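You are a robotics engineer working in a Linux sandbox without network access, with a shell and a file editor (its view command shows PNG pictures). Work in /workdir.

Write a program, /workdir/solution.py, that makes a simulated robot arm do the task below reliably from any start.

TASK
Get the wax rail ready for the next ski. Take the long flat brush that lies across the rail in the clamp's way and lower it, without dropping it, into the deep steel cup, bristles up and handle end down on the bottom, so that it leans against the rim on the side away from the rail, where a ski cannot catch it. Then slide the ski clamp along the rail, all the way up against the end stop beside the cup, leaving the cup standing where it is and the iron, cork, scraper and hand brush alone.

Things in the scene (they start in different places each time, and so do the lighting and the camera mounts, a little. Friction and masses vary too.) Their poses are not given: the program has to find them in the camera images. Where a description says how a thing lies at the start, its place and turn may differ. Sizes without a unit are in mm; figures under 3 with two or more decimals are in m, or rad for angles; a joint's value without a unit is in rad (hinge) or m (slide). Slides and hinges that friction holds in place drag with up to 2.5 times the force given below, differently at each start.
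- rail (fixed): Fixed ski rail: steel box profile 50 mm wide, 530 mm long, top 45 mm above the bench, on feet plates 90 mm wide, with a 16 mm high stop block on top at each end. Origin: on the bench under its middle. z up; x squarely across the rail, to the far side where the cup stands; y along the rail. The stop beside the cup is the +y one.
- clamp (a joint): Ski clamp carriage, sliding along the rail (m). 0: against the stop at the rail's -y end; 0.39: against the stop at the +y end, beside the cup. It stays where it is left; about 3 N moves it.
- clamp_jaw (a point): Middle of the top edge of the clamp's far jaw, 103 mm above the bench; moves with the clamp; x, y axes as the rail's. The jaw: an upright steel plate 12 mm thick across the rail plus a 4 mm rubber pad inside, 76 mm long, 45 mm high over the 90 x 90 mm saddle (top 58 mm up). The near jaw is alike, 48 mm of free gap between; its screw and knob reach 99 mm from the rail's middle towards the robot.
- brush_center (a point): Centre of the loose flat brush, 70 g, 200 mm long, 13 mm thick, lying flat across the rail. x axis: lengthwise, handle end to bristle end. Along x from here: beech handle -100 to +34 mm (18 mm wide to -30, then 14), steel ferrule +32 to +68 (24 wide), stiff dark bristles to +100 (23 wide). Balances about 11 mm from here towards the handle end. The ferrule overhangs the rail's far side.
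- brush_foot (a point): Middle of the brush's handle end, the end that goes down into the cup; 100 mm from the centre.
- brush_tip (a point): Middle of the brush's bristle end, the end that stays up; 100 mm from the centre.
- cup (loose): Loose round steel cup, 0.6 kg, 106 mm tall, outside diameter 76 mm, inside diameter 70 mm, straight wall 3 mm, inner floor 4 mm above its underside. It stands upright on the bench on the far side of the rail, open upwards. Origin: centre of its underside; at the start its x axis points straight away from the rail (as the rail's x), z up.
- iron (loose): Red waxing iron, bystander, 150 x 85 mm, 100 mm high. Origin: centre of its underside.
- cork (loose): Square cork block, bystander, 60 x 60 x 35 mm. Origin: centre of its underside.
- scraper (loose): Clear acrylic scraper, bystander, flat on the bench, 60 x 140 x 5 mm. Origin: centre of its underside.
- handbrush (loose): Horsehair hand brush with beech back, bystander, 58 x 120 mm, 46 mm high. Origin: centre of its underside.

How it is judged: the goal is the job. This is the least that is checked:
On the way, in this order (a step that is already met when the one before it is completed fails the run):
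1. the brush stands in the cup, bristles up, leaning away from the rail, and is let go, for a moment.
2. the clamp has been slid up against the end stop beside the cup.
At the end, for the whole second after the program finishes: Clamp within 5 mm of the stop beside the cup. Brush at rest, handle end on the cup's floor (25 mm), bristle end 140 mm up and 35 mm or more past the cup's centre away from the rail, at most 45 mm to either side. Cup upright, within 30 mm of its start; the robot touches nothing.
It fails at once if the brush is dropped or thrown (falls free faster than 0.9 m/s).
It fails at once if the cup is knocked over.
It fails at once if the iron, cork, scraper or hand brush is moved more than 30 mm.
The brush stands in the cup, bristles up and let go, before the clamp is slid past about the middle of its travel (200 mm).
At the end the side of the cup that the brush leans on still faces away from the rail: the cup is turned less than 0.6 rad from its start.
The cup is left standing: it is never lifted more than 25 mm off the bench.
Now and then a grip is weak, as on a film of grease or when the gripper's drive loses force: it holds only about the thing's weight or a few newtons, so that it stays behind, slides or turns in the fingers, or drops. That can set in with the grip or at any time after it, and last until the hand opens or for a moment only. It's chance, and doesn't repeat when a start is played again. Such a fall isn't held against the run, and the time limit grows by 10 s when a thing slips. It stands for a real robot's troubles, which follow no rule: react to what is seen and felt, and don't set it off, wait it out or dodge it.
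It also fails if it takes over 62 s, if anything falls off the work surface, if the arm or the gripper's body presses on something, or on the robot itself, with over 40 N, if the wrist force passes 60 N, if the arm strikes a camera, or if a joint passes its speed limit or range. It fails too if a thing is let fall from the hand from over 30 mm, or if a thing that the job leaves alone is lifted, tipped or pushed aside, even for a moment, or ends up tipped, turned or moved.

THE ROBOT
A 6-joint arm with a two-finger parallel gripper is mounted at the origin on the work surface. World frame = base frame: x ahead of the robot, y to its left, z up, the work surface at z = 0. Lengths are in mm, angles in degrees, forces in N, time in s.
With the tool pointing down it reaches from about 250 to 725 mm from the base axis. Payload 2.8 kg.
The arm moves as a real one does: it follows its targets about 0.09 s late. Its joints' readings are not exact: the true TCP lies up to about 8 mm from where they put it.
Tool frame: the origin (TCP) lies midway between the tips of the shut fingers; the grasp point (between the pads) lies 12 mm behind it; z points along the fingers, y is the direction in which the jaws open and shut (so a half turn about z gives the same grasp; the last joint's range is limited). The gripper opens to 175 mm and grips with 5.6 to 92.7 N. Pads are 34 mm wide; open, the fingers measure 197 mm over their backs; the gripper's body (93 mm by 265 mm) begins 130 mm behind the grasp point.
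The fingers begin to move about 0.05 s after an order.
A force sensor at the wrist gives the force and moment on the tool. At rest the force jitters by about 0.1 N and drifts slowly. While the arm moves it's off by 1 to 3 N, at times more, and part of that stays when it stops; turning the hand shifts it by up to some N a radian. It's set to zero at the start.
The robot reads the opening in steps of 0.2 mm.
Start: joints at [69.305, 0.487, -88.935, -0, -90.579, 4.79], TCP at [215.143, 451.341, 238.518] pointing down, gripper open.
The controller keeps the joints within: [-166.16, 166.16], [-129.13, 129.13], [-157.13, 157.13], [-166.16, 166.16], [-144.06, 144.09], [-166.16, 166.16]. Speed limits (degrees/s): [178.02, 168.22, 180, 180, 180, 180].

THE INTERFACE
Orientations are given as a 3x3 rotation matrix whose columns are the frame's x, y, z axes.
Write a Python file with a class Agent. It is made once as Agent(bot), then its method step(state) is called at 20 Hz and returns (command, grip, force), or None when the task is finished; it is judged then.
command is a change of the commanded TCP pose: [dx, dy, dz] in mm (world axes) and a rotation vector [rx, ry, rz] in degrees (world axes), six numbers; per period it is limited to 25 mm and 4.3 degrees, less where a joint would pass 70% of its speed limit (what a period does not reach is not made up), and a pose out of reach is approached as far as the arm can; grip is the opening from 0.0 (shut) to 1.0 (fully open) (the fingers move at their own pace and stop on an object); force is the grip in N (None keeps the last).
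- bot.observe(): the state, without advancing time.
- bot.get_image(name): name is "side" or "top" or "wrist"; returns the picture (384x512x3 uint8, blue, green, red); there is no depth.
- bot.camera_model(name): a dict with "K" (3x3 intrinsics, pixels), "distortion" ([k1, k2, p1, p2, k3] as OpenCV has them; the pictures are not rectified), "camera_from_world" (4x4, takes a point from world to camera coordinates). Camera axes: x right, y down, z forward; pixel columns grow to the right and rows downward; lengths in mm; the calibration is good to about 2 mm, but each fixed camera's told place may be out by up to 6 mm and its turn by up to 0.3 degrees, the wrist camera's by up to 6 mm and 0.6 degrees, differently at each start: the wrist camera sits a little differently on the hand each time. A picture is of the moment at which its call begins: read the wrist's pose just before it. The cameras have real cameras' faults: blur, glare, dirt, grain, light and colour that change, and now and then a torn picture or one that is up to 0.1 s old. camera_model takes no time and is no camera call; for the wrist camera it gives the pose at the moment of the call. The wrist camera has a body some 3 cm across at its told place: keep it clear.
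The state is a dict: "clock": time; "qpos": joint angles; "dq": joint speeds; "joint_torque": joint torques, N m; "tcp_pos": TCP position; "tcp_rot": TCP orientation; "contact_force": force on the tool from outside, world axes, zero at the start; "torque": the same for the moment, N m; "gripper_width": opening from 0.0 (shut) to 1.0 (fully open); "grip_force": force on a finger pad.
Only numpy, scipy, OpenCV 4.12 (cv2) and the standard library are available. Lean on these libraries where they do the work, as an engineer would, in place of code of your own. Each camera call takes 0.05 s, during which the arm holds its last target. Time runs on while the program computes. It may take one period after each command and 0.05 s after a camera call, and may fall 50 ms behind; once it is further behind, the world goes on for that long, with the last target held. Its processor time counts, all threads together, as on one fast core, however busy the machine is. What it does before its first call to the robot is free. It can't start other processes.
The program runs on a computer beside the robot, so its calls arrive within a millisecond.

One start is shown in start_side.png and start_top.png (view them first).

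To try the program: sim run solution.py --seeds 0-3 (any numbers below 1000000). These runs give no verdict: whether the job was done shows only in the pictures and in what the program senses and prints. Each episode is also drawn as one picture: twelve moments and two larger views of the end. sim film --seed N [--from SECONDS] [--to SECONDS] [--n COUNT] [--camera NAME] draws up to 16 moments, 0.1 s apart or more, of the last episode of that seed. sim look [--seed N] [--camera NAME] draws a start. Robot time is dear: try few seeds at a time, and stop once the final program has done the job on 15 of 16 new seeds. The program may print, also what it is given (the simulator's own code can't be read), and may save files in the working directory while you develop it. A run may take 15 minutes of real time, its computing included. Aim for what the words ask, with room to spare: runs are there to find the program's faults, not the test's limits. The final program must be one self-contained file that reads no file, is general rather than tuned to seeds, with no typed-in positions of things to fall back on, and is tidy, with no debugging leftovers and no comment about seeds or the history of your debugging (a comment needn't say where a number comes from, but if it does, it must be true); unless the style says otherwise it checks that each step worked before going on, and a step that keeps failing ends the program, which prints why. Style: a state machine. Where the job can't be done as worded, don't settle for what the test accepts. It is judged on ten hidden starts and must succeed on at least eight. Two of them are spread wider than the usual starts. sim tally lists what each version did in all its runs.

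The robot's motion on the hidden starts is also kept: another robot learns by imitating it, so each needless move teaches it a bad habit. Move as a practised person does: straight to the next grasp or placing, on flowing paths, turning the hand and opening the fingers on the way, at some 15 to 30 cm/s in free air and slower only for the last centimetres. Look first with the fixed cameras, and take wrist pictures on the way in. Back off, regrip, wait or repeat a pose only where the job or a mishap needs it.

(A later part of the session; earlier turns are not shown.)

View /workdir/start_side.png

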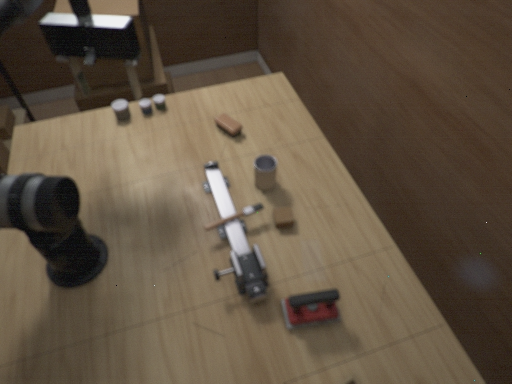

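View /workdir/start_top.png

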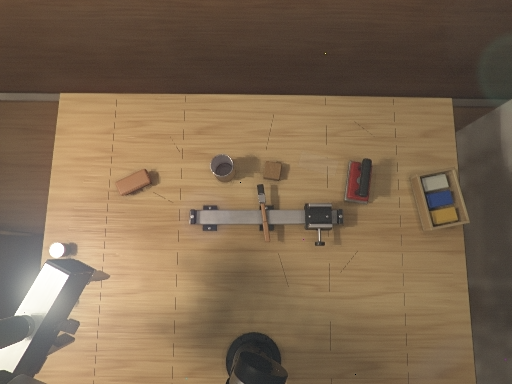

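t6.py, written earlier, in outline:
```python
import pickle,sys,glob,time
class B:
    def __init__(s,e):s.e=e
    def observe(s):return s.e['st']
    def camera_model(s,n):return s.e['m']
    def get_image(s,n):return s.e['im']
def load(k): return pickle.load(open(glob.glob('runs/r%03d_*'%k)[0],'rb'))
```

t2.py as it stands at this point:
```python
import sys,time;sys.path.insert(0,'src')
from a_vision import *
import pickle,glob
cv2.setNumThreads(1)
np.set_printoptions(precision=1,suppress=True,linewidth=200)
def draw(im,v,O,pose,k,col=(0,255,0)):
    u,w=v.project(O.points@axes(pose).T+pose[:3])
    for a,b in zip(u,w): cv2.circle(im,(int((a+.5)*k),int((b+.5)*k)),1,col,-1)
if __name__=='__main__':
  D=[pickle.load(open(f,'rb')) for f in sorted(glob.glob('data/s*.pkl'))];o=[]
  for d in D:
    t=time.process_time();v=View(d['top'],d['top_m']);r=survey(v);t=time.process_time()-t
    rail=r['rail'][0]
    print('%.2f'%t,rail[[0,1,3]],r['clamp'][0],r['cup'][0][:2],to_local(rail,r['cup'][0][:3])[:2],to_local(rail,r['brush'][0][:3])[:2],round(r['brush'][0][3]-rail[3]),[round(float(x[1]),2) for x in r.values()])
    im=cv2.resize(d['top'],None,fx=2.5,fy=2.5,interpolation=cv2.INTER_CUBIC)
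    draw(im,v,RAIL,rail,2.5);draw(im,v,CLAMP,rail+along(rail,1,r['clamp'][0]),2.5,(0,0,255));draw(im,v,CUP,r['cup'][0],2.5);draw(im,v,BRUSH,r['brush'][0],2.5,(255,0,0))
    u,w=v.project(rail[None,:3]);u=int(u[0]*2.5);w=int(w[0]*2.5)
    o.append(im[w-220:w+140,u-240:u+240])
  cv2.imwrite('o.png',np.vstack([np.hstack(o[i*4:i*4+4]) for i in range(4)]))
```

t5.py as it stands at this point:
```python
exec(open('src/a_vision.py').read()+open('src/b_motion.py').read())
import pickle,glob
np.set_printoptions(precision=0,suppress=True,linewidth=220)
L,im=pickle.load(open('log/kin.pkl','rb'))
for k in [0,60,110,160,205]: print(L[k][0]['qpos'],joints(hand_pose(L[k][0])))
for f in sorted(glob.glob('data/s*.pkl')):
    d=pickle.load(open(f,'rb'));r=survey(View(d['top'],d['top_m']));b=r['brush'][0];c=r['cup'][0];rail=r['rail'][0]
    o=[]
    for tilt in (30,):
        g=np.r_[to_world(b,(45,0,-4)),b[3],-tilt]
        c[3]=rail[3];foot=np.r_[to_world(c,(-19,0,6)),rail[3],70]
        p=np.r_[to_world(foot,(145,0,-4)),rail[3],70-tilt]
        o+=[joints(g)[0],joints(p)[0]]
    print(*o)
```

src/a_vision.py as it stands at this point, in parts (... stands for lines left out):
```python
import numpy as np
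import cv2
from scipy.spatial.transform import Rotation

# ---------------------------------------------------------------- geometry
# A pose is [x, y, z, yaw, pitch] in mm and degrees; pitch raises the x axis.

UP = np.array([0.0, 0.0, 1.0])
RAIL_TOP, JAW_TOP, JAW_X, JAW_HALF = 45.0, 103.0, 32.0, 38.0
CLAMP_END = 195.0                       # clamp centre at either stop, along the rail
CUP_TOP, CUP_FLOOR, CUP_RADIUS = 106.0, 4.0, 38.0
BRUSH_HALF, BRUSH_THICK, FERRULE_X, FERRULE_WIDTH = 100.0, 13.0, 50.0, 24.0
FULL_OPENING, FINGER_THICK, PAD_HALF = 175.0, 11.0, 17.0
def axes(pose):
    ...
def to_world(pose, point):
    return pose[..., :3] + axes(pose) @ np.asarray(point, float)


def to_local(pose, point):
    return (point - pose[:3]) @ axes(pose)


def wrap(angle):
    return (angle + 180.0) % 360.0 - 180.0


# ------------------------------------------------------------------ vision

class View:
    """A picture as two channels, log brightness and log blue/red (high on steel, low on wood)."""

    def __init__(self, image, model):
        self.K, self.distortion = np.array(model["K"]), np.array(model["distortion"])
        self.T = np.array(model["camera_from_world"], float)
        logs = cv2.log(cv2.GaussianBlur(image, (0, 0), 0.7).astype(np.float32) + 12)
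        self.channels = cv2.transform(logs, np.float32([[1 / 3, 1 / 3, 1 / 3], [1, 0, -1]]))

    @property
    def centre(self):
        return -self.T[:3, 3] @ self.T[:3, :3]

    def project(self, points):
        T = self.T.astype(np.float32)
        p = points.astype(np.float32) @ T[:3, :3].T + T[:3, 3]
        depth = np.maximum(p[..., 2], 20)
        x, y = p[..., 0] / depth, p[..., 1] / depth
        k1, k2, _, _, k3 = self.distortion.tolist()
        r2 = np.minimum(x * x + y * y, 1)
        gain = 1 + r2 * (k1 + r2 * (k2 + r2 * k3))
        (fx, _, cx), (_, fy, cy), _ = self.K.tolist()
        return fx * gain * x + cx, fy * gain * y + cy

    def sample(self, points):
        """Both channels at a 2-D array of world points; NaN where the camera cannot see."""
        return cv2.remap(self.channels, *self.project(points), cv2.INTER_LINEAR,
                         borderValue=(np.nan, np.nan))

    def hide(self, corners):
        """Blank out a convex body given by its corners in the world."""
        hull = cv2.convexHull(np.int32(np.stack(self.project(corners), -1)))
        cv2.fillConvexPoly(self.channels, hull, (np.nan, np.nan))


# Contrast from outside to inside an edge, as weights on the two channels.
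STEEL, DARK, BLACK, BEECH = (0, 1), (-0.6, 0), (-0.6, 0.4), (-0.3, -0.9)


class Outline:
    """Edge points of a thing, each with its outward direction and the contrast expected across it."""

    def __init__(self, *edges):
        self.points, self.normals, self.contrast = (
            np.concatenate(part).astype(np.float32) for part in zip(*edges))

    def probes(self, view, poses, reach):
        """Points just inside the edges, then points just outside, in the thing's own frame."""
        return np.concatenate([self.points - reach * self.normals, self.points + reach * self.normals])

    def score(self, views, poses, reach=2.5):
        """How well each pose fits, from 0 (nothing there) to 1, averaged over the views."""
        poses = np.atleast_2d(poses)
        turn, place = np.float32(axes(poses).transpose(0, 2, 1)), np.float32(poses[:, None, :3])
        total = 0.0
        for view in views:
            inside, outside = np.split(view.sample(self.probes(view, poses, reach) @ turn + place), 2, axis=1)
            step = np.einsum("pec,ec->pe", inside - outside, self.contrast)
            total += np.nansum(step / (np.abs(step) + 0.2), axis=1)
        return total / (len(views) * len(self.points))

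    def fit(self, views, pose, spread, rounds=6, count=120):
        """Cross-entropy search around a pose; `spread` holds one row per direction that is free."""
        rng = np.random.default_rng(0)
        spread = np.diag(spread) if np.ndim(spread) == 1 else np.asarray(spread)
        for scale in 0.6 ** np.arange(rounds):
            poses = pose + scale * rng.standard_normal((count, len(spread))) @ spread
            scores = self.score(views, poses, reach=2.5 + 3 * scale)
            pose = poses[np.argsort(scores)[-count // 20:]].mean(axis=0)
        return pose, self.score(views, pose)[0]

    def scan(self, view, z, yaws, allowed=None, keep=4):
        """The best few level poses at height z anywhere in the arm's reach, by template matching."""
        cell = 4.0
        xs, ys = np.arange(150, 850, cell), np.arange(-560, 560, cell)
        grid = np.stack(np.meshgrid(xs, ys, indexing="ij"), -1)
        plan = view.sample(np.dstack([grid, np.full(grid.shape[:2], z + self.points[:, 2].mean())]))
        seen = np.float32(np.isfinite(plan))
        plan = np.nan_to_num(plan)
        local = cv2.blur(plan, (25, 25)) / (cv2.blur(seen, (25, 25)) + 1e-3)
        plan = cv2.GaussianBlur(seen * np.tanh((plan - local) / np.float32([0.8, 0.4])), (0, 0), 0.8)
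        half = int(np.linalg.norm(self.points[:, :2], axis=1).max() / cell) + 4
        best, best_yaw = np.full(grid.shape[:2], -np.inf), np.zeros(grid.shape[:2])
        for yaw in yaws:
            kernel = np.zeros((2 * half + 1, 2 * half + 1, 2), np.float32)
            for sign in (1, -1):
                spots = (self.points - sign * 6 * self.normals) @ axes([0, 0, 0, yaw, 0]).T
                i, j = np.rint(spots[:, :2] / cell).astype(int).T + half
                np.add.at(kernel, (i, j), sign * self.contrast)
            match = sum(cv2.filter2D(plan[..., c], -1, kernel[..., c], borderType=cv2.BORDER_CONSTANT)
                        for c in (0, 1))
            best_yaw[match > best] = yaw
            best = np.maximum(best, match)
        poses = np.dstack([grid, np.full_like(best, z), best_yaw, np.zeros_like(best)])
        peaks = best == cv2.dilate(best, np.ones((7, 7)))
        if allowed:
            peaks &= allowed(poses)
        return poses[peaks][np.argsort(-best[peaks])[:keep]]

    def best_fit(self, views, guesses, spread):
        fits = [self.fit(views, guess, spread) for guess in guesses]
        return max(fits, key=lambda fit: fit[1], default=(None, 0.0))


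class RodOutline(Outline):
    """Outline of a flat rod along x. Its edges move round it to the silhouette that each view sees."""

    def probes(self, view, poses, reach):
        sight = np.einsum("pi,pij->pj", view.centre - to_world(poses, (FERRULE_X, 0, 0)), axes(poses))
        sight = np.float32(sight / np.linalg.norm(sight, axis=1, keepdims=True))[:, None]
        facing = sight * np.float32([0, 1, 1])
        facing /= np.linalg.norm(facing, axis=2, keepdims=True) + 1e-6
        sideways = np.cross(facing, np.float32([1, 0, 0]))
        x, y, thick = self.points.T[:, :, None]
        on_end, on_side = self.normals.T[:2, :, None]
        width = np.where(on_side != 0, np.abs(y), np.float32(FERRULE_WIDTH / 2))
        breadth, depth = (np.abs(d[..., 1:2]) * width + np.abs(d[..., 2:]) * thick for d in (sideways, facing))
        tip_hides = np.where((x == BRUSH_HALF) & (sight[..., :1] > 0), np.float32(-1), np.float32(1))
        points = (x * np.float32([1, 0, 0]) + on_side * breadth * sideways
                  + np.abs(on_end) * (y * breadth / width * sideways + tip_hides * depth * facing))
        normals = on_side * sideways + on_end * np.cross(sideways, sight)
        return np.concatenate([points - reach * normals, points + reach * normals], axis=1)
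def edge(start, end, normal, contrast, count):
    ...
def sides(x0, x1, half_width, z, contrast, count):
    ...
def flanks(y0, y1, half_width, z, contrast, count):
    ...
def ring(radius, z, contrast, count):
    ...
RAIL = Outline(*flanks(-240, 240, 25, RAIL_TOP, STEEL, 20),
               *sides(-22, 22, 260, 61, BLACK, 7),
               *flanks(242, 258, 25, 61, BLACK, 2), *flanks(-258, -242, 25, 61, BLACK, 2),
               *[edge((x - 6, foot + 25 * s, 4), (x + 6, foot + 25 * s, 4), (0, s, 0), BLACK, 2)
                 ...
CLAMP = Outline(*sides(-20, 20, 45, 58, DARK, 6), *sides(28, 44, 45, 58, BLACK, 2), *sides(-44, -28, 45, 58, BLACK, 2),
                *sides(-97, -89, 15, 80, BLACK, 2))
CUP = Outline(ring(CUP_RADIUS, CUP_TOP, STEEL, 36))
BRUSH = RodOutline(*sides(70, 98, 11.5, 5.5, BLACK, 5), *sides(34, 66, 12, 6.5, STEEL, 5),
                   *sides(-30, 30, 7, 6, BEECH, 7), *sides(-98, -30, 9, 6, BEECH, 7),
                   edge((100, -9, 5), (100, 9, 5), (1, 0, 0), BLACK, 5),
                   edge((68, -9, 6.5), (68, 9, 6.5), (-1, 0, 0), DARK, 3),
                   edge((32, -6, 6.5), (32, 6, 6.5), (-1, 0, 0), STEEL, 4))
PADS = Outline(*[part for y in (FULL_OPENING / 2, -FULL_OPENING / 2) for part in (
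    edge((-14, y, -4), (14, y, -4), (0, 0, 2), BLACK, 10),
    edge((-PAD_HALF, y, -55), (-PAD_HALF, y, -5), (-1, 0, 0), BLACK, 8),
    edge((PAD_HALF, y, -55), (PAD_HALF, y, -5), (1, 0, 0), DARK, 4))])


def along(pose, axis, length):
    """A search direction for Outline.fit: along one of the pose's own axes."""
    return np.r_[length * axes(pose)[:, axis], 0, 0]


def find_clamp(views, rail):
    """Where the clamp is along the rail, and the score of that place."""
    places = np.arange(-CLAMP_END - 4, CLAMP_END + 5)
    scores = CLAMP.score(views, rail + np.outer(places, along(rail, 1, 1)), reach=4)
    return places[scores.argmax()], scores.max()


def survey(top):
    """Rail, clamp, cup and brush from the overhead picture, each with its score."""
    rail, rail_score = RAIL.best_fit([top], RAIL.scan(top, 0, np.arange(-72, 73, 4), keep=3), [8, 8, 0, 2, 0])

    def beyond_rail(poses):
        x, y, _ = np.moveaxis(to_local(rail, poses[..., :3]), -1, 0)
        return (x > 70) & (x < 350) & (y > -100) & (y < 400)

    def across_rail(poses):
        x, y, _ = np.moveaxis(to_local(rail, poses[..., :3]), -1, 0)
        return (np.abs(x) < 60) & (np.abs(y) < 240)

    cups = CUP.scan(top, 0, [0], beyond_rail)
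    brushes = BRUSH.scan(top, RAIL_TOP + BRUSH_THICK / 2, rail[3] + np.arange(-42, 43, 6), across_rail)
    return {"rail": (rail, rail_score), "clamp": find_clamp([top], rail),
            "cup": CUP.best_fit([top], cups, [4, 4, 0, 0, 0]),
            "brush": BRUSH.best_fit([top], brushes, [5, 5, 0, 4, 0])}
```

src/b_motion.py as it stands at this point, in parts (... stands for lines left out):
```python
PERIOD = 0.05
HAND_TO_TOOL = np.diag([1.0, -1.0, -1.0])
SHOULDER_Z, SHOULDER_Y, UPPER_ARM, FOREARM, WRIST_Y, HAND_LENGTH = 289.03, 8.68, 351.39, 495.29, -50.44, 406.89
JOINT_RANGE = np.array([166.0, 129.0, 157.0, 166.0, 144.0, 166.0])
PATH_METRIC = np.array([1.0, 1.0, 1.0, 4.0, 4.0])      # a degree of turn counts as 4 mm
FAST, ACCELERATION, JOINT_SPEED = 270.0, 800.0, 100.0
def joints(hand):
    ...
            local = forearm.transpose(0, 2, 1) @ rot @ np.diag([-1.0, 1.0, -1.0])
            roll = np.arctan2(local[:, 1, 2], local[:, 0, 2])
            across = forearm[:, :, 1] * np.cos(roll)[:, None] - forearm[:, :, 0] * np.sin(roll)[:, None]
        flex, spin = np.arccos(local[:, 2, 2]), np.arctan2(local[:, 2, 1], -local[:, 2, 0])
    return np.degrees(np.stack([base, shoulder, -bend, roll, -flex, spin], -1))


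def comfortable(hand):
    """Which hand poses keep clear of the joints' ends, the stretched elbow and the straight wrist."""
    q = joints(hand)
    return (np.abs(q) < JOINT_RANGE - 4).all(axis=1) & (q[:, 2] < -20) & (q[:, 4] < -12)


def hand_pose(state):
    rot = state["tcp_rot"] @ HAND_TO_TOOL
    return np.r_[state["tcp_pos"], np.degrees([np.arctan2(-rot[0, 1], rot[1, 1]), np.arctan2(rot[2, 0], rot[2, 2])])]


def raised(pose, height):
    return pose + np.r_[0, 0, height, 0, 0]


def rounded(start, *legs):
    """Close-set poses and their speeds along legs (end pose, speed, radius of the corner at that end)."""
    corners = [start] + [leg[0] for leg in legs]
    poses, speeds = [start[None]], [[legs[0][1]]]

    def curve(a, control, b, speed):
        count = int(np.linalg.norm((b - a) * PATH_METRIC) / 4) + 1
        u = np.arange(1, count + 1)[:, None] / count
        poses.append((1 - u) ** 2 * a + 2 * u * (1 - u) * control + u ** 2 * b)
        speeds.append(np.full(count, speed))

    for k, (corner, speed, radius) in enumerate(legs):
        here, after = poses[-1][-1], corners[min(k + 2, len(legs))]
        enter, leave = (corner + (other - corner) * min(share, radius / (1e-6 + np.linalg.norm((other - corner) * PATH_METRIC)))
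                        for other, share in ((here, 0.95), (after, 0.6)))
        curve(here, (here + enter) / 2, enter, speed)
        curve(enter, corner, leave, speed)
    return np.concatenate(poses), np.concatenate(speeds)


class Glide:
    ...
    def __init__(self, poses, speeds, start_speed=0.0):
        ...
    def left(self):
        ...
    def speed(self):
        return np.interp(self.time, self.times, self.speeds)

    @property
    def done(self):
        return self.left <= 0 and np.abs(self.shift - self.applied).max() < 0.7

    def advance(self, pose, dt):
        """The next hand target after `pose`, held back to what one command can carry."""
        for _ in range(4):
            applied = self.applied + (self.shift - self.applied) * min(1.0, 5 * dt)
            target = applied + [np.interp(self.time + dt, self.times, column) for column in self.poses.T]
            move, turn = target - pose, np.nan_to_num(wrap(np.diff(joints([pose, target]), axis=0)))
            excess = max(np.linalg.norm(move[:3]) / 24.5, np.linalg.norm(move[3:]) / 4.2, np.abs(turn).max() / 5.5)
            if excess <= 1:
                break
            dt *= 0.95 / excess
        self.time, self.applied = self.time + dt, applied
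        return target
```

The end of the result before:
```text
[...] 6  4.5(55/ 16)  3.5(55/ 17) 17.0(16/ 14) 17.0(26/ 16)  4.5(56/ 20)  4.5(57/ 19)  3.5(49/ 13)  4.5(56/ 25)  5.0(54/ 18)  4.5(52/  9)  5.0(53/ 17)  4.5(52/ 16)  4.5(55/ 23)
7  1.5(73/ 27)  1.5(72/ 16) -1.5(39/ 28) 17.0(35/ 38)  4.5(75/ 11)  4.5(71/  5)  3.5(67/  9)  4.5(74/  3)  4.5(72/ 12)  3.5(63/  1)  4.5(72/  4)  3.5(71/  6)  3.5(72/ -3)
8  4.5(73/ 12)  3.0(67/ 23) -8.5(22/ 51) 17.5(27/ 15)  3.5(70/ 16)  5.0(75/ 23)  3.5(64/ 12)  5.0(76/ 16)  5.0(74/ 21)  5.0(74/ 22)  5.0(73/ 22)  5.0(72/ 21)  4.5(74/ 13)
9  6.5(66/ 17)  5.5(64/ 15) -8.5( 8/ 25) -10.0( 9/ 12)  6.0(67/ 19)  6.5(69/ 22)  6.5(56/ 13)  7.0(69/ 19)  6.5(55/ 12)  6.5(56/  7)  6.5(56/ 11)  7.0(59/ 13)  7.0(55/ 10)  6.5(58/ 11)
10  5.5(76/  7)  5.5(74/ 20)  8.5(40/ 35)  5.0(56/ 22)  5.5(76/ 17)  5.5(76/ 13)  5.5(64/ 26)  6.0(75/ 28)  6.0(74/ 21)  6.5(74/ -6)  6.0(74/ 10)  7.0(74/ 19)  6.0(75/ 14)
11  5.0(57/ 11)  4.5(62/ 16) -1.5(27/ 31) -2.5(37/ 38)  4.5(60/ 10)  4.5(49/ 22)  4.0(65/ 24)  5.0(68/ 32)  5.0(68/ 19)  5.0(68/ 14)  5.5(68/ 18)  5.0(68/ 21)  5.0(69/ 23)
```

```bash
cd /workdir; cat > t8.py <<'E'
from t6 import *
from t2 import draw
def hide(v,st):
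    pos,rot=st['tcp_pos'],st['tcp_rot'];w=st['gripper_width']*175
    v.hide(pos+np.array([(x,y,z) for x in(-48,48) for y in(-134,134) for z in(-140,-250)])@rot.T)
    for side in (1,-1): v.hide(pos+np.array([(x,side*(w/2+y),z) for x in(-19,19) for y,z in ((-1.5,0),(8,0),(-1.5,-130),(16,-130))])@rot.T)
O=[]
for k in range(12):
    r=load(k);e=r['log'][-1];o=[];ref=None;row=[]
    for im in r['im']:
        if im['state']=='carry' and im['name']=='side':
            v=mkview(r,im);h=hand_pose(im['st']);hide(v,im['st'])
            if ref is None:
                p,s=RAIL.fit([v],e['rail'],[5,5,0,0,0]);ref=(p-e['rail'])[:3];o.append('%s %.2f'%(ref[:2],s))
            v.T[:3,3]+=v.T[:3,:3]@ref
            T,S=np.meshgrid(np.arange(-10,90,1.5),np.arange(-10,11,2.5));T=T.ravel();S=S.ravel()
            P=h+np.outer(T+e['tilt'],[0,0,0,0,1]);P[:,:3]-=np.einsum('pij,pj->pi',axes(P),np.c_[50+0*S,0*S,S-4])
            sc=BRUSH.score([v],P,4);i=sc.argmax()
            o.append('%d,%d(%.0f/%.0f)'%(T[i],S[i],sc[abs(T)<5].max()*100,sc[i]*100))
            I=cv2.resize(im['im'],None,fx=2,fy=2,interpolation=cv2.INTER_CUBIC);draw(I,v,BRUSH,P[i],2);u,w=v.project(P[i:i+1,:3]);row.append(cv2.getRectSubPix(I,(160,160),(float(u[0]*2),float(w[0]*2))))
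    print(k,*o);O.append(np.hstack(row[:12]))
cv2.imwrite('o.png',np.vstack(O))
E
python3 t8.py
```

View /workdir/o.png

```text
0 [ 0.9 -1. ] 0.23 8,-7(19/20) 3,-7(17/17) 3,-5(17/17) 5,-7(15/15) -7,7(15/15) -2,0(13/13) -2,0(17/17) -4,-5(23/23) -1,-7(26/26) -2,-5(26/26) -1,-7(25/25) -2,-7(20/20) -4,-10(15/15)
1 [ 1.2 -0.7] 0.26 2,-5(17/17) -4,0(17/17) -2,2(19/19) -1,-2(21/21) 0,-5(21/21) -2,-2(24/24) 0,-5(25/25) 0,-2(29/29) -1,-2(29/29) -1,-2(29/29) -1,-5(27/27) -1,-2(21/21) -4,-2(13/13)
2 [6.8 2.2] 0.26 -5,10(18/18) -2,2(16/16) -2,0(18/18) -10,10(21/21) -4,0(18/18) -1,-5(17/17) -1,-5(19/19) 0,-10(16/16) -1,-5(21/21) 0,-7(30/30) -2,-5(29/29) -2,-5(22/22) -4,-7(15/15)
3 [0.8 0.4] 0.22 8,-2(14/14) 3,-5(14/14) -5,5(14/14) -7,7(15/16) -4,2(13/13) -2,-2(14/14) -2,-2(18/18) -1,-5(22/22) 2,-10(19/19) -1,-5(23/23) -5,-5(22/22) -1,-5(17/17) 6,0(11/11)
4 [5.2 7.4] 0.26 2,2(20/20) 3,-2(19/19) -1,2(18/18) 2,-5(20/20) -2,2(21/21) 3,-10(20/20) -4,2(21/21) -2,-2(24/24) -1,-5(28/28) 0,-5(32/32) -2,-5(33/33) -1,-2(24/24) -1,-2(18/18) -4,-5(16/16)
5 [12.3  7. ] 0.18 3,2(17/17) 11,-10(14/14) 0,5(12/12) -4,10(14/14) -1,7(14/14) 3,2(13/13) 0,7(18/18) 5,2(26/26) 5,0(30/31) 5,0(30/30) 5,2(30/30) 3,0(27/27) 0,0(18/18)
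6 [4.6 9.6] 0.25 -7,7(20/20) -1,-5(18/18) -4,0(20/20) -5,7(18/19) 3,0(14/14) 5,0(19/19) 6,-5(16/17) 0,-5(15/15) -2,-5(17/17) -1,-5(12/12) 0,-10(11/11) 0,-10(6/6) -8,7(3/4)
7 [-2.   4.3] 0.25 -4,5(18/18) -4,5(17/17) 9,2(15/16) 3,10(14/14) 5,7(12/12) 5,5(15/15) 6,2(17/17) 5,2(19/19) 8,-2(18/19) 5,5(16/16) 15,-10(14/16) 3,7(13/13) 11,10(7/11)
8 [6.7 2.5] 0.15 2,7(17/17) -2,10(14/14) 0,7(14/14) 2,7(11/11) -2,10(16/16) 2,2(17/17) -4,5(20/20) 2,-5(24/24) 0,-7(24/24) -1,-7(25/25) -1,-7(28/28) -2,-7(24/24) -4,-7(16/16)
9 [-1.6  9.1] 0.18 2,-2(17/17) -2,2(14/14) 77,-10(17/20) -1,-2(15/15) 2,-7(13/13) -1,-2(10/10) -1,-2(15/15) -1,-2(14/14) -1,-2(9/9) -1,-2(12/12) -1,-2(14/14) -1,-5(16/16) 0,-5(12/12) -1,-5(10/10)
10 [ 4.8 10.1] 0.20 9,-10(15/16) 5,-10(14/15) 6,-10(8/9) -7,5(15/15) -8,10(6/7) -1,-7(11/11) -4,-5(6/6) 0,-10(6/6) -2,-10(12/12) -2,-10(17/17) -1,-7(17/17) -4,-10(15/15) 21,10(10/13)
11 [ 0.8 10.5] 0.21 -4,10(13/13) -5,10(13/13) -7,10(13/13) -1,2(17/17) -4,7(15/15) -2,5(17/17) -1,-2(18/18) -2,0(21/21) 0,-2(18/18) -1,0(25/25) -2,2(23/23) -1,0(19/19) 0,2(13/13)
```

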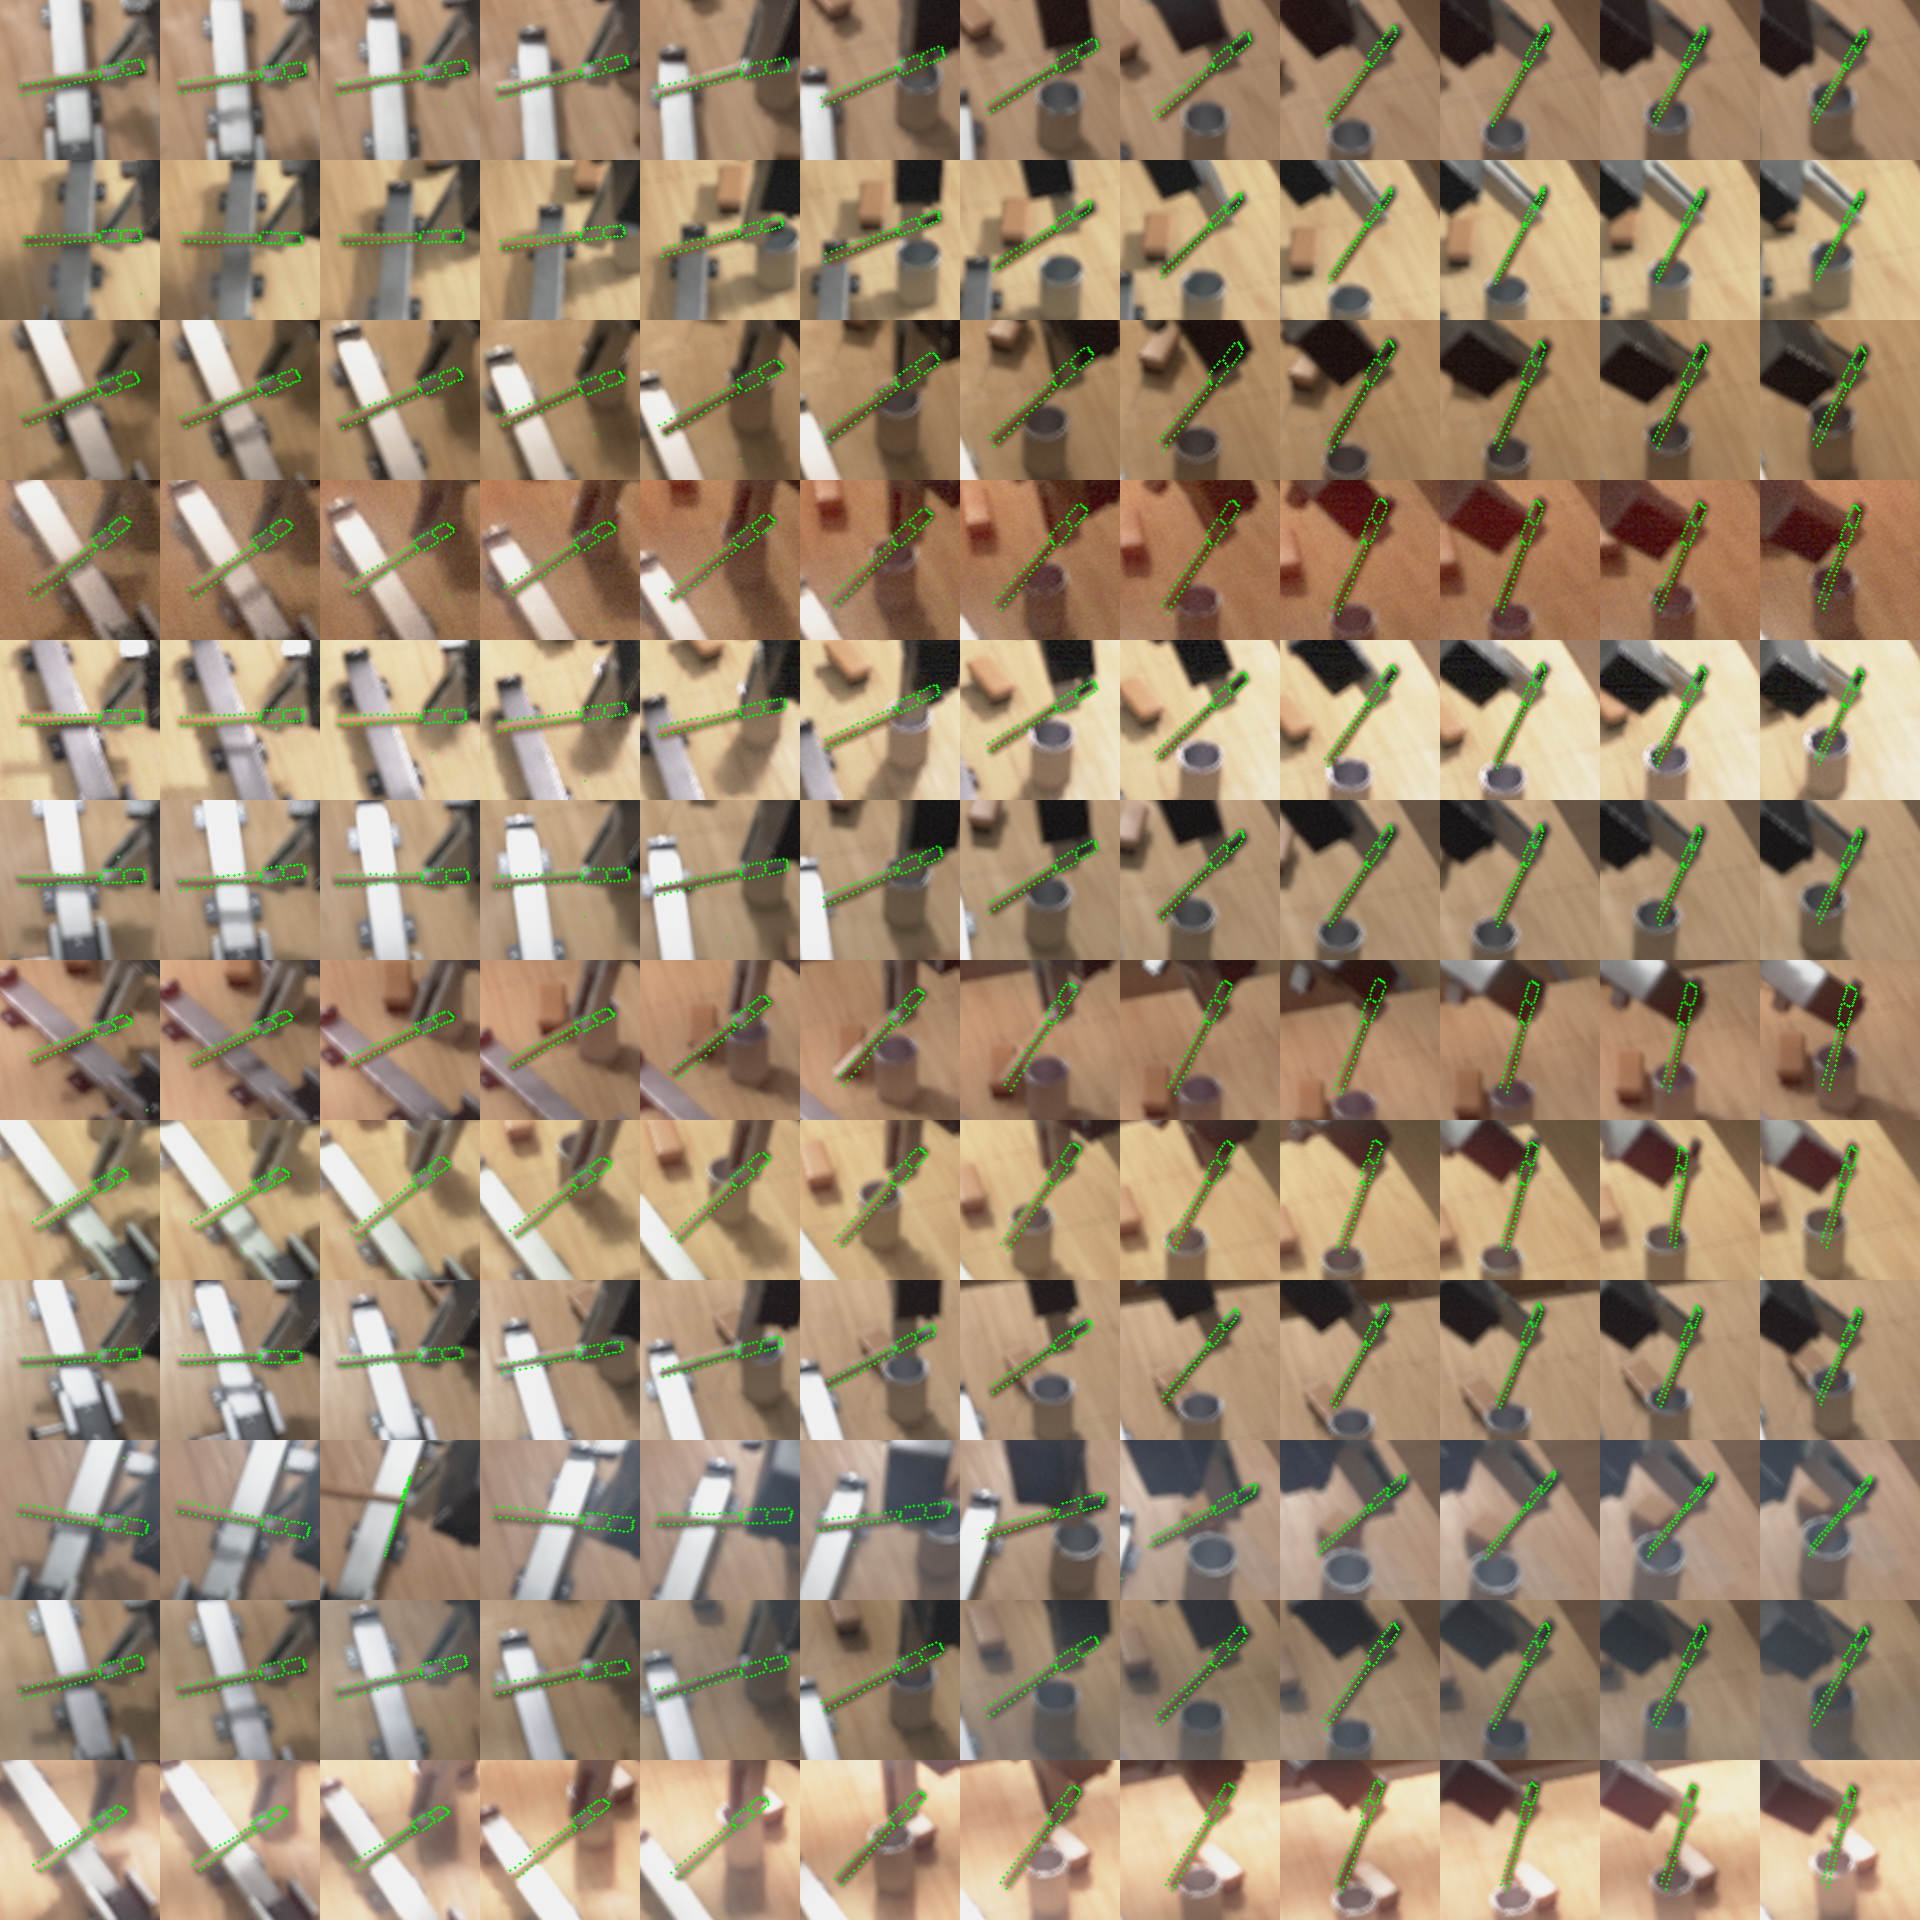

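```bash
cd /workdir; cat > src/head.py <<'E'
"""Stand the flat brush in the steel cup, then slide the ski clamp to the stop beside the cup.

    look -> reach -> close -> carry -> release -> to_clamp -> push -> leave

After a mishap:
    brush turned as it was lifted    carry -> put_back -> let_go -> search
    brush turned or slid later       carry -> inspect -> carry -> lean -> release
    brush lost, or wrong in the cup  ... -> let_go -> search -> reach
    clamp not at the stop            push -> search -> to_clamp

The ferrule is gripped with the hand tilted back towards the robot, so that standing the
brush up leaves the wrist well short of its straight, singular pose.
"""
from itertools import product

E
python3 - <<'E'
s=open('src/a_vision.py').read()
s=s.replace("import numpy as np\nimport cv2\n","import cv2\nimport numpy as np\n")
s=s.replace('''def wrap(angle):''','''def along(pose, axis, length):
    """The change of pose that moves it along one of its own axes."""
    return np.concatenate([length * axes(pose)[..., axis], np.zeros_like(pose[..., 3:])], -1)


def raised(pose, height):
    return pose + np.r_[0, 0, height, 0, 0]


def flipped(pose):
    """The same x axis, rolled half a turn about it."""
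    return np.r_[pose[:3], pose[3] + 180, 180 - pose[4]]


def wrap(angle):''')
a=s.index('def along(pose, axis, length):\n    """A search');b=s.index('def find_clamp')
s=s[:a]+s[b:]
s=s.replace('''    def project(self''','''    def rebase(self, origin, rotation=np.eye(3)):
        """From now on, take points in the frame with this origin and rotation."""
        self.T[:3, 3] += self.T[:3, :3] @ origin
        self.T[:3, :3] = self.T[:3, :3] @ rotation
        return self

    def project(self''')
s=s.replace('''            total += np.nansum(step / (np.abs(step) + 0.2), axis=1)''','''            total += np.nansum(self.evidence(step / (np.abs(step) + 0.2)), axis=1)''')
s=s.replace('''    def score(self, views''','''    def evidence(self, steps):
        return steps

    def score(self, views''')
s=s.replace('''each view sees."""

''','''each view sees."""

    def __init__(self, *edges):
        super().__init__(*edges)
        gaps = np.linalg.norm(self.points[:, None] - self.points * (1, -1, 1), axis=2)
        self.opposite = gaps.argmin(axis=1)

    def evidence(self, steps):
        """An edge counts for little unless the opposite one shows too."""
        return 0.3 * steps + 0.7 * np.minimum(steps, np.nan_to_num(steps[:, self.opposite], nan=1.0))

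''')
s=s.replace("PADS = ","""BRISTLE_TIP = RodOutline(*sides(95, 99, 11.5, 5.5, DARK, 2), edge((100, -9, 5), (100, 9, 5), (1, 0, 0), DARK, 6))
PADS = """)
s=s.replace('''    rail, rail_score = RAIL.best_fit([top], RAIL.scan(top, 0, np.arange(-72, 73, 4), keep=3), [8, 8, 0, 2, 0])
''','''    rail, rail_score = RAIL.best_fit([top], RAIL.scan(top, 0, np.arange(-72, 73, 4), keep=2), [8, 8, 0, 2, 0])
''')
s=s.replace("Rail, clamp, cup and brush from the overhead picture, each with its score.","Rail, clamp, cup and brush from the overhead picture, each with its score.")
s+='''

def standing_brush(views, cup):
    """The best-fitting brush that stands on the cup's floor and leans on its rim."""
    contact = CUP_RADIUS - 3 - BRUSH_THICK / 2
    yaw, back = (grid.ravel() for grid in np.meshgrid(np.arange(-180, 180, 8), np.arange(-18, 28, 5)))
    pitch = np.degrees(np.arctan2(CUP_TOP - CUP_FLOOR, back + contact))
    feet = raised(cup, CUP_FLOOR + 2) + np.c_[np.zeros((len(yaw), 3)), yaw - cup[3], 0 * yaw]
    feet -= along(feet, 0, back[:, None])
    feet[:, 4] = pitch
    poses = feet + along(feet, 0, BRUSH_HALF)
    return BRUSH.fit(views, poses[BRUSH.score(views, poses, reach=4).argmax()], [2, 2, 0, 4, 2], rounds=3, count=80)


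def lying_brush(views, bench):
    """The best-fitting brush that lies level or propped up, anywhere in the first view."""
    head, rest = 60.0, BRUSH_THICK / 2
    level = [(height + rest, 0) for height in (0, 35, RAIL_TOP, 58, CUP_TOP)]
    on_foot = [(rest + (BRUSH_HALF + head) * np.sin(np.radians(p)), p) for p in range(11, 70, 4)]
    on_tip = [(rest + (BRUSH_HALF - head) * np.sin(np.radians(p)), -p) for p in range(11, 50, 5)]
    eye = views[0].centre

    def best_rest(guess, turns):
        """Slide the brush's head along the line of sight through all the ways it can rest."""
        sight = to_world(guess, (head, 0, 0)) - eye
        poses = np.array([np.r_[eye + sight * (bench + height - eye[2]) / sight[2], guess[3] + turn, pitch]
                          for (height, pitch), turn in product(level + on_foot + on_tip, turns)])
        poses -= along(poses, 0, head)
        scores = BRUSH.score(views, poses, reach=5) * np.where(poses[:, 4] == 0, 1.05, 1.0)
        return BRUSH.fit(views, poses[scores.argmax()], [3, 3, 0, 2, 0], rounds=4, count=60)

    guesses = [guess for z in (rest, RAIL_TOP + rest)
               for guess in BRUSH.scan(views[0], bench + z, np.arange(-180, 180, 10), keep=8)]
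    fits = sorted((best_rest(guess, range(-30, 31, 5)) for guess in guesses), key=lambda fit: -fit[1])
    fits += [best_rest(pose, range(-9, 10, 3)) for pose, _ in fits[:4]]
    return max(fits, key=lambda fit: fit[1] * (1.05 if fit[0][4] == 0 else 1.0))


def slipped_poses(held, turns, slides, lifts):
    """Poses of the held brush, in the hand's frame, turned about the pinch, slid out and moved crosswise."""
    turn, slide, lift = (grid.ravel() for grid in np.meshgrid(turns, slides, lifts))
    pinch_x = -held[:3] @ axes(held)[:, 0]
    poses = held + along(held, 0, pinch_x) + np.outer(turn, [0, 0, 0, 0, 1])
    return poses - along(poses, 0, pinch_x + slide[:, None]) + along(poses, 2, lift[:, None])


class Track:
    """A thing at a known height above the bench: the median of its latest sightings.

    Each sighting is a line of sight, so it stays valid when the bench's height is revised.
    """

    def __init__(self, outline, pose, view, bench):
        self.outline, self.height, self.sightings = outline, pose[2] - bench, []
        self.add(pose, view)

    def add(self, pose, view):
        sight = pose[:3] + self.outline.points[:, 2].mean() * UP - view.centre
        self.sightings = self.sightings[-4:] + [(pose, np.r_[sight / sight[2], 0, 0])]

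    def at(self, bench):
        return np.median([pose + (bench + self.height - pose[2]) * slope for pose, slope in self.sightings], axis=0)

    def update(self, view, bench, spread):
        pose, score = self.outline.fit([view], self.at(bench), spread, rounds=5, count=80)
        if score > SEEN:
            self.add(pose, view)
'''
s=s.replace('''# Contrast from outside''','''SEEN = 0.16     # a fit that scores less is not trusted

# Contrast from outside''')
s=s.replace('''        p = points.astype''','''        p = points.astype''')
open('src/a_vision.py','w').write(s)

s=open('src/b_motion.py').read()
a=s.index('def raised');b=s.index('def rounded')
s=s[:a]+'''def unwound(hand):
    """The same hand pose, with the yaw that the last joint gets to without passing its end."""
    q = np.nan_to_num(joints(hand)[0])
    return hand + np.r_[0, 0, 0, 360 * np.round((q[0] - q[5] - hand[3]) / 360), 0]


'''+s[b:]
s=s.replace('''def comfortable(hand):
    """Which hand poses keep clear of the joints' ends, the stretched elbow and the straight wrist."""
    q = joints(hand)
    return (np.abs(q) < JOINT_RANGE - 4).all(axis=1) & (q[:, 2] < -20) & (q[:, 4] < -12)''','''def comfortable(hand, margin=1.0):
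    """Whether all the poses keep clear of the joints' ends, the stretched elbow and the straight or folded wrist."""
    q = joints(hand)
    return bool((np.abs(q) < JOINT_RANGE - 5 * margin).all() and (q[:, 2] < -25 * margin).all()
                and (q[:, 4] < -14 * margin).all() and (q[:, 4] > -125 + 5 * margin).all())''')
s=s.replace('''    def advance(self''','''    def passed(self, pose):
        """Whether the path is past its point nearest to a pose."""
        return self.time >= self.times[np.linalg.norm((self.poses - pose) * PATH_METRIC, axis=1).argmin()]

    def brake(self):
        """Come to rest on the path as soon as can be."""
        speed = self.speed
        start = np.searchsorted(self.times, self.time)
        here = [np.interp(self.time, self.times, column) for column in self.poses.T]
        ahead = np.r_[[here], self.poses[start:start + 1 + int(speed ** 2 / (2 * ACCELERATION) / 4)]] + self.applied
        return Glide(ahead, np.full(len(ahead), max(speed, 20)), speed)

    def advance(self''')
open('src/b_motion.py','w').write(s)
E
cat > src/c_agent.py <<'E'


# ---------------------------------------------------------------- planning

def carried(hand, held):
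    """The brush's pose in the world, given its pose in the hand's frame."""
    return np.r_[to_world(hand, held[:3]), hand[3], hand[4] + held[4]]


def hand_for(feet, held):
    """Hand poses that put the foot of the held brush at these poses."""
    hand = feet + along(feet, 0, BRUSH_HALF) - np.r_[0, 0, 0, 0, held[4]]
    hand[..., :3] -= axes(hand) @ held[:3]
    return hand


class Grasp:
    """A pinch of the brush at `x` along it, with the hand at `pitch` and turned by `twist` from its line."""

    def __init__(self, x, pitch, twist, flip):
        self.x, self.pitch, self.twist, self.flip = x, pitch, twist, flip

    def on(self, brush, bench):
        """The hand's pose, the brush's pose in the hand, and how far the bench keeps the pads up."""
        brush = flipped(brush) if self.flip else brush
        pinch = np.r_[to_world(brush, (self.x, 0, 0)), brush[3] + self.twist, brush[4]]
        hand = np.r_[pinch[:4], self.pitch]
        hand -= along(hand, 2, 6.0 if abs(wrap(2 * brush[4])) < 90 else 12.0)
        lift = max(0.0, bench + 1 + PAD_HALF * np.sin(np.radians(abs(self.pitch))) - hand[2])
        hand = raised(hand, lift)
        held = np.r_[to_local(hand, to_world(pinch, (-self.x, 0, 0))), 0, brush[4] - self.pitch]
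        return hand, held, lift


class Stand:
    """A way to stand the brush in the cup: it goes in at `entry` degrees from upright and ends at `lean`."""

    def __init__(self, entry, lean, turn, flip):
        self.entry, self.lean, self.turn, self.flip = entry, lean, turn, flip

    def foot(self, cup, height, lean, centred=False):
        back = 0.0 if centred else 0.5 * (CUP_TOP - CUP_FLOOR) * np.tan(np.radians(self.lean))
        cup = cup + np.r_[0, 0, 0, self.turn, 0]
        foot = np.r_[to_world(cup, (-back, 0, height)), cup[3], 90 - lean]
        return flipped(foot) if self.flip else foot

    def key_poses(self, cup, held):
        feet = [self.foot(cup, CUP_TOP + 30, self.entry, centred=True),
                self.foot(cup, CUP_FLOOR, self.entry), self.foot(cup, CUP_FLOOR, self.lean)]
        return hand_for(np.array(feet), held)


def ways_to_stand(cup, held, upright):
    """Comfortable ways, best first. A brush that may swing in the fingers goes in upright."""
    angles = [(0, 17), (10, 17), (20, 20)] if upright else [(20, 20), (23, 23)]
    ways = (Stand(entry, lean, turn, flip)
            for (entry, lean), flip, turn in product(angles, (False, True), (0, 10, -10, 20, -20)))
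    return (way for way in ways if comfortable(way.key_poses(cup, held)))


def finger_corners(width, margin, heights):
    """Corners of both fingers in the tool frame, at distances behind the tips."""
    return np.array([[(x, side * (width / 2 + y), -h) for x in (-PAD_HALF - margin, PAD_HALF + margin)
                      for h in heights for y in (-margin, margin + min(6 + h / 8, 14))] for side in (1, -1)])


BODY_CORNERS = np.array(list(product((-48, 48), (-134, 134), (-140, -250))), float)


def overlap(hand, opening, rail, clamp, cup):
    """How deep the open hand would cut into rail, clamp or cup when coming down to this pose."""
    body = list(product((-48, 0, 48), range(-135, 136, 30), (-140,)))
    points = np.r_[finger_corners(opening, 2, range(0, 140, 15)).reshape(-1, 3), body]
    points = hand[:3] + points @ (axes(hand) @ HAND_TO_TOOL).T
    x, y, z = to_local(rail, points).T
    depths = (np.min([25 - np.abs(x), 265 - np.abs(y), np.where(np.abs(y) > 240, 61, RAIL_TOP) - z], axis=0),
              np.min([45 - x, 99 + x, 45 - np.abs(y - clamp), JAW_TOP - z], axis=0),
              np.minimum(CUP_RADIUS + 3 - np.linalg.norm(points[:, :2] - cup[:2], axis=1), CUP_TOP - z))
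    return max(0.0, np.max(depths))


def in_cup(point, cup):
    return np.linalg.norm(point[:2] - cup[:2]) < CUP_RADIUS and point[2] < cup[2] + CUP_TOP + 10


def above(hand):
    return raised(hand, max(180 - hand[2], 75))


def choose_grasp(brush, opening, rail, clamp, cup):
    """The easiest grasp that is clear of the fixtures and from which the brush can be stood up."""
    standing = in_cup(to_world(brush, (-BRUSH_HALF, 0, 0)), cup)
    options = []
    for x, pitch, twist, flip in product((49, 62, 76), (-28, -24, -20, -15, -8, 0, 15, 28, 40),
                                         (0, 10, -10, 20, -20), (False, True)):
        grasp = Grasp(x, pitch, twist, flip)
        hand, held, lift = grasp.on(brush, rail[2])
        tilt = held[4] if held[4] < 90 else 180 - held[4]
        if tilt >= 8:
            cost = abs(tilt - 45) + 5 * lift + 3 * abs(twist) + abs(x - 49) + 0.2 * abs(wrap(hand[3] - cup[3]))
            options.append((cost + 40 * (held[4] > 90), grasp, hand, held))
    best, best_cost = None, np.inf
    for cost, grasp, hand, held in sorted(options, key=lambda option: option[0]):
        if cost >= best_cost:
            break
        cost += 30 * overlap(hand, opening, rail, clamp, cup)
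        if cost < best_cost and comfortable([hand, above(hand)]) and any(ways_to_stand(cup, held, standing)):
            best, best_cost = grasp, cost
    return best if best_cost < 300 else None


def carry_path(hand, held, cup, upright):
    """Hand poses and speeds that take the brush's foot over the rim and down onto the cup's floor."""
    brush = carried(hand, held)
    foot = brush - along(brush, 0, BRUSH_HALF)
    inside = in_cup(foot, cup)
    for way in ways_to_stand(cup, held, upright or inside):
        end = way.key_poses(cup, held)[1]
        spin = unwound(end) - end

        def station(height, centred=False):
            return way.foot(cup, height, way.entry, centred) + spin

        if inside:
            middle = np.r_[cup[:2], max(foot[2] + 10, cup[2] + 35), foot[3], station(0)[4]]
            legs = [(middle, 100, 8), (np.r_[middle[:3], station(0)[3:]], FAST, 8)]
        else:
            clear = CUP_TOP + (32 if upright else 52)
            legs = [(raised(foot, max(cup[2] + clear - foot[2], 0)), 220, 25 if upright else 90),
                    (station(clear, centred=True), FAST, clear - CUP_TOP - 8), (station(38), 150, 0)]
        slow_from = 28 if upright or inside else 14
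        feet, speeds = rounded(foot, *legs, (station(slow_from), 70, 0), (station(CUP_FLOOR - slow_from + 4), 24, 0))
        poses = hand_for(feet, held)
        if comfortable(poses, margin=0.4):
            return way, poses, speeds
    return None


# ----------------------------------------------------------- state machine

GRIP_FORCE = 60.0
PUSH_HEIGHT, PUSH_PITCH, FINGER_BACK = 80.0, 15.0, 8.5
WATCH_LOW = 150.0       # below this lift the rail clutters the wrist camera's view of the bristles
TRIES = {"look": 3, "grasp": 5, "inspect": 5, "search": 3, "push": 3}


class Agent:
    def __init__(self, bot):
        cv2.setNumThreads(1)
        self.bot = bot
        self.now = bot.observe()
        self.target, self.opening = hand_pose(self.now), FULL_OPENING
        self.path_clock = self.last_picture = self.now["clock"]
        self.camera_offsets = {"wrist": np.zeros(3), "top": np.zeros(3), "side": None}
        self.forces, self.tries = [], dict.fromkeys(TRIES, 0)
        self.enter(self.look)

    def step(self, state):
        self.now = state
        self.forces.append(state["contact_force"])
        self.state()
        if self.state is None:
            return None
        # A picture holds the arm for a period; half of that is made up before it and half after.
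        clock = self.bot.observe()["clock"] + self.picture_next * PERIOD / 2
        before = self.target
        if self.glide:
            self.target = self.glide.advance(before, np.clip(clock - self.path_clock, 0, 2 * PERIOD))
        self.path_clock = clock
        turn = Rotation.from_matrix(axes(self.target) @ axes(before).T).as_rotvec(degrees=True)
        return np.r_[(self.target - before)[:3], turn], self.opening / FULL_OPENING, GRIP_FORCE

    # -- helpers

    def enter(self, state, glide=None):
        self.state, self.glide, self.picture_next = state, glide, False
        self.entered = self.bot.observe()["clock"]
        self.path_clock = max(self.path_clock, self.entered - PERIOD)

    def give_up(self, reason):
        print("Stopping:", reason)
        self.state = None

    def may_try(self, what, reason):
        self.tries[what] += 1
        if self.tries[what] > TRIES[what]:
            self.give_up(reason)
        return self.state is not None

    def path(self, *legs):
        return Glide(*rounded(self.target, *legs))

    def settled(self, time=0.3):
        """Whether the path has ended and the arm has had time to come to rest."""
        if self.glide and not self.glide.done:
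            self.entered = self.now["clock"]
        return self.waited >= time

    def felt(self, direction):
        """The recent rise of the force along a direction; the sensor's offset changes too much to be used."""
        force = np.array(self.forces[-12:]) @ direction
        return force[-1] - np.median(force)

    @property
    def waited(self):
        return self.now["clock"] - self.entered

    @property
    def width(self):
        return self.now["gripper_width"] * FULL_OPENING

    @property
    def rail(self):
        return np.median(self.rail_sightings, axis=0)

    @property
    def cup(self):
        """The cup's pose, its x axis pointing away from the rail."""
        rail = self.rail
        return np.r_[self.cup_track.at(rail[2])[:3], rail[3], 0]

    # -- seeing

    def picture_due(self, interval=0.3):
        due, self.picture_next = self.picture_next, False
        if not due:
            self.picture_next = self.now["clock"] - self.last_picture > interval - 1.5 * PERIOD
        return due

    def view(self, name):
        """A picture in the frame of the arm's own readings, with the hand blanked out."""
        self.now = self.bot.observe()
        self.last_picture = self.now["clock"]
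        model = self.bot.camera_model(name)
        view = View(self.bot.get_image(name), model)
        pos, rot = self.now["tcp_pos"], self.now["tcp_rot"]
        if name == "wrist":
            view.rebase(rot @ self.camera_offsets[name])
            view.channels[WRIST_LAST_ROW:] = np.nan
        else:
            if self.camera_offsets[name] is None:
                seen, score = RAIL.fit([view], self.rail, [5, 5, 0, 0, 0], rounds=5, count=80)
                self.camera_offsets[name] = (seen - self.rail)[:3] * (score > SEEN / 2)
            view.rebase(self.camera_offsets[name]).hide(pos + BODY_CORNERS @ rot.T)
        for finger in finger_corners(self.width, 1.5, (0, 64, 130)):
            view.hide(pos + finger @ rot.T)
        return view

    def hand_view(self, name):
        """A picture in the hand's frame, and the same in the world's."""
        view = self.view(name)
        return copy(view).rebase(self.now["tcp_pos"], self.now["tcp_rot"] @ HAND_TO_TOOL), view

    def calibrate_wrist(self):
        """Find how the wrist camera really sits from where it sees the pads of the open hand."""
        now, model = self.bot.observe(), self.bot.camera_model("wrist")
        view = View(self.bot.get_image("wrist"), model).rebase(now["tcp_pos"], now["tcp_rot"])
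        pads, score = PADS.fit([view], np.zeros(5), [4, 4, 4, 0, 0], rounds=7)
        if score > 2 * SEEN:
            self.camera_offsets["wrist"] = pads[:3]

    def refine_rail(self, view):
        rail, score = RAIL.fit([view], self.rail, [4, 4, 3, 0.6, 0], rounds=5)
        if score > SEEN:
            self.rail_sightings = self.rail_sightings[-4:] + [rail]

    def refine_cup(self, view):
        self.cup_track.update(view, self.rail[2], [5, 5, 0, 0, 0])

    def note_tip(self):
        """Remember where the wrist camera sees the bristles' tip while the grip holds."""
        poses = slipped_poses(self.held, [0], np.arange(-12, 14, 0.5), [0])
        scores = BRISTLE_TIP.score([self.hand_view("wrist")[0]], poses)
        self.tip, self.tip_score = poses[scores.argmax()], scores.max()

    def brush_moved(self):
        """Whether one picture suggests that the brush has moved in the fingers."""
        if self.target[2] - self.picked_at[2] < WATCH_LOW and not self.clear_of_rail or self.tip_score < 0.4:
            poses = slipped_poses(self.held, np.arange(-6, 90, 3), [0], np.arange(-24, 13, 4))
            scores = BRUSH.score([self.hand_view("side")[0]], poses, reach=4)
            return scores.max() > SEEN / 2 and scores[poses[:, 4] < self.held[4] + 8].max() < 0.65 * scores.max()
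        self.clear_of_rail = True
        in_hand, view = self.hand_view("wrist")
        self.refine_cup(view)
        poses = slipped_poses(self.tip, [0], np.arange(-2.5, 3, 0.5), [0])
        return BRISTLE_TIP.score([in_hand], poses).max() < 0.5 * self.tip_score

    def stands_well(self, brush, cup):
        x, y, z = to_local(cup, to_world(brush, (BRUSH_HALF, 0, 0)))
        return in_cup(to_world(brush, (-BRUSH_HALF, 0, 0)), cup) and x > 42 and abs(y) < 38 and z > 150

    # -- the brush

    def look(self):
        if not self.may_try("look", "cannot find rail, clamp, cup and brush in the overhead picture"):
            return
        pictures = [self.bot.get_image("top") for _ in range(3)]
        median = np.maximum(np.minimum(*pictures[:2]), np.minimum(np.maximum(*pictures[:2]), pictures[2]))
        top = View(median, self.bot.camera_model("top"))
        found = survey(top)
        if min(score for _, score in found.values()) < 0.75 * SEEN:
            return
        self.calibrate_wrist()
        self.rail_sightings, self.clamp = [found["rail"][0]], found["clamp"][0]
        self.cup_track = Track(CUP, found["cup"][0], top, 0.0)
        self.start_reach(found["brush"][0], top)

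    def start_reach(self, brush, view):
        if not self.may_try("grasp", "the brush keeps getting away"):
            return
        rail, first = self.rail, self.tries["grasp"] == 1
        for opening in (60.0, 42.0):
            self.grasp = choose_grasp(brush, opening, rail, self.clamp, self.cup)
            if self.grasp:
                break
        else:
            return self.give_up("the brush lies where the hand cannot take it")
        self.opening, self.brush_track = opening, Track(BRUSH, brush, view, rail[2])
        self.grasp_aim = self.grasp.on(brush, rail[2])[0]
        aim = unwound(self.grasp_aim)
        self.enter(self.reach, self.path((above(aim), FAST, 0.75 * (above(aim) - aim)[2]),
                                         (raised(aim, 20), 200 if first else 120, 0), (aim, 90 if first else 35, 0)))

    def reach(self):
        if self.glide.left < 0.8 and self.felt(UP) > 12:
            short = self.now["tcp_pos"][2] - (self.glide.poses[-1] + self.glide.applied)[2]
            if short > 8:
                return self.start_search()
            self.glide = None
            self.target = raised(self.target, self.now["tcp_pos"][2] + 1 - self.target[2]) * 1
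            return self.enter(self.close)
        if self.glide.done:
            self.opening = 0.0
            return self.enter(self.close)
        if 0.25 < self.glide.left < 1.85 and self.picture_due():
            view = self.view("wrist")
            self.refine_rail(view)
            self.refine_cup(view)
            bench = self.rail[2]
            self.brush_track.update(view, bench, [5, 5, 0, 2, 0])
            self.glide.shift = self.grasp.on(self.brush_track.at(bench), bench)[0] - self.grasp_aim
E
echo
```

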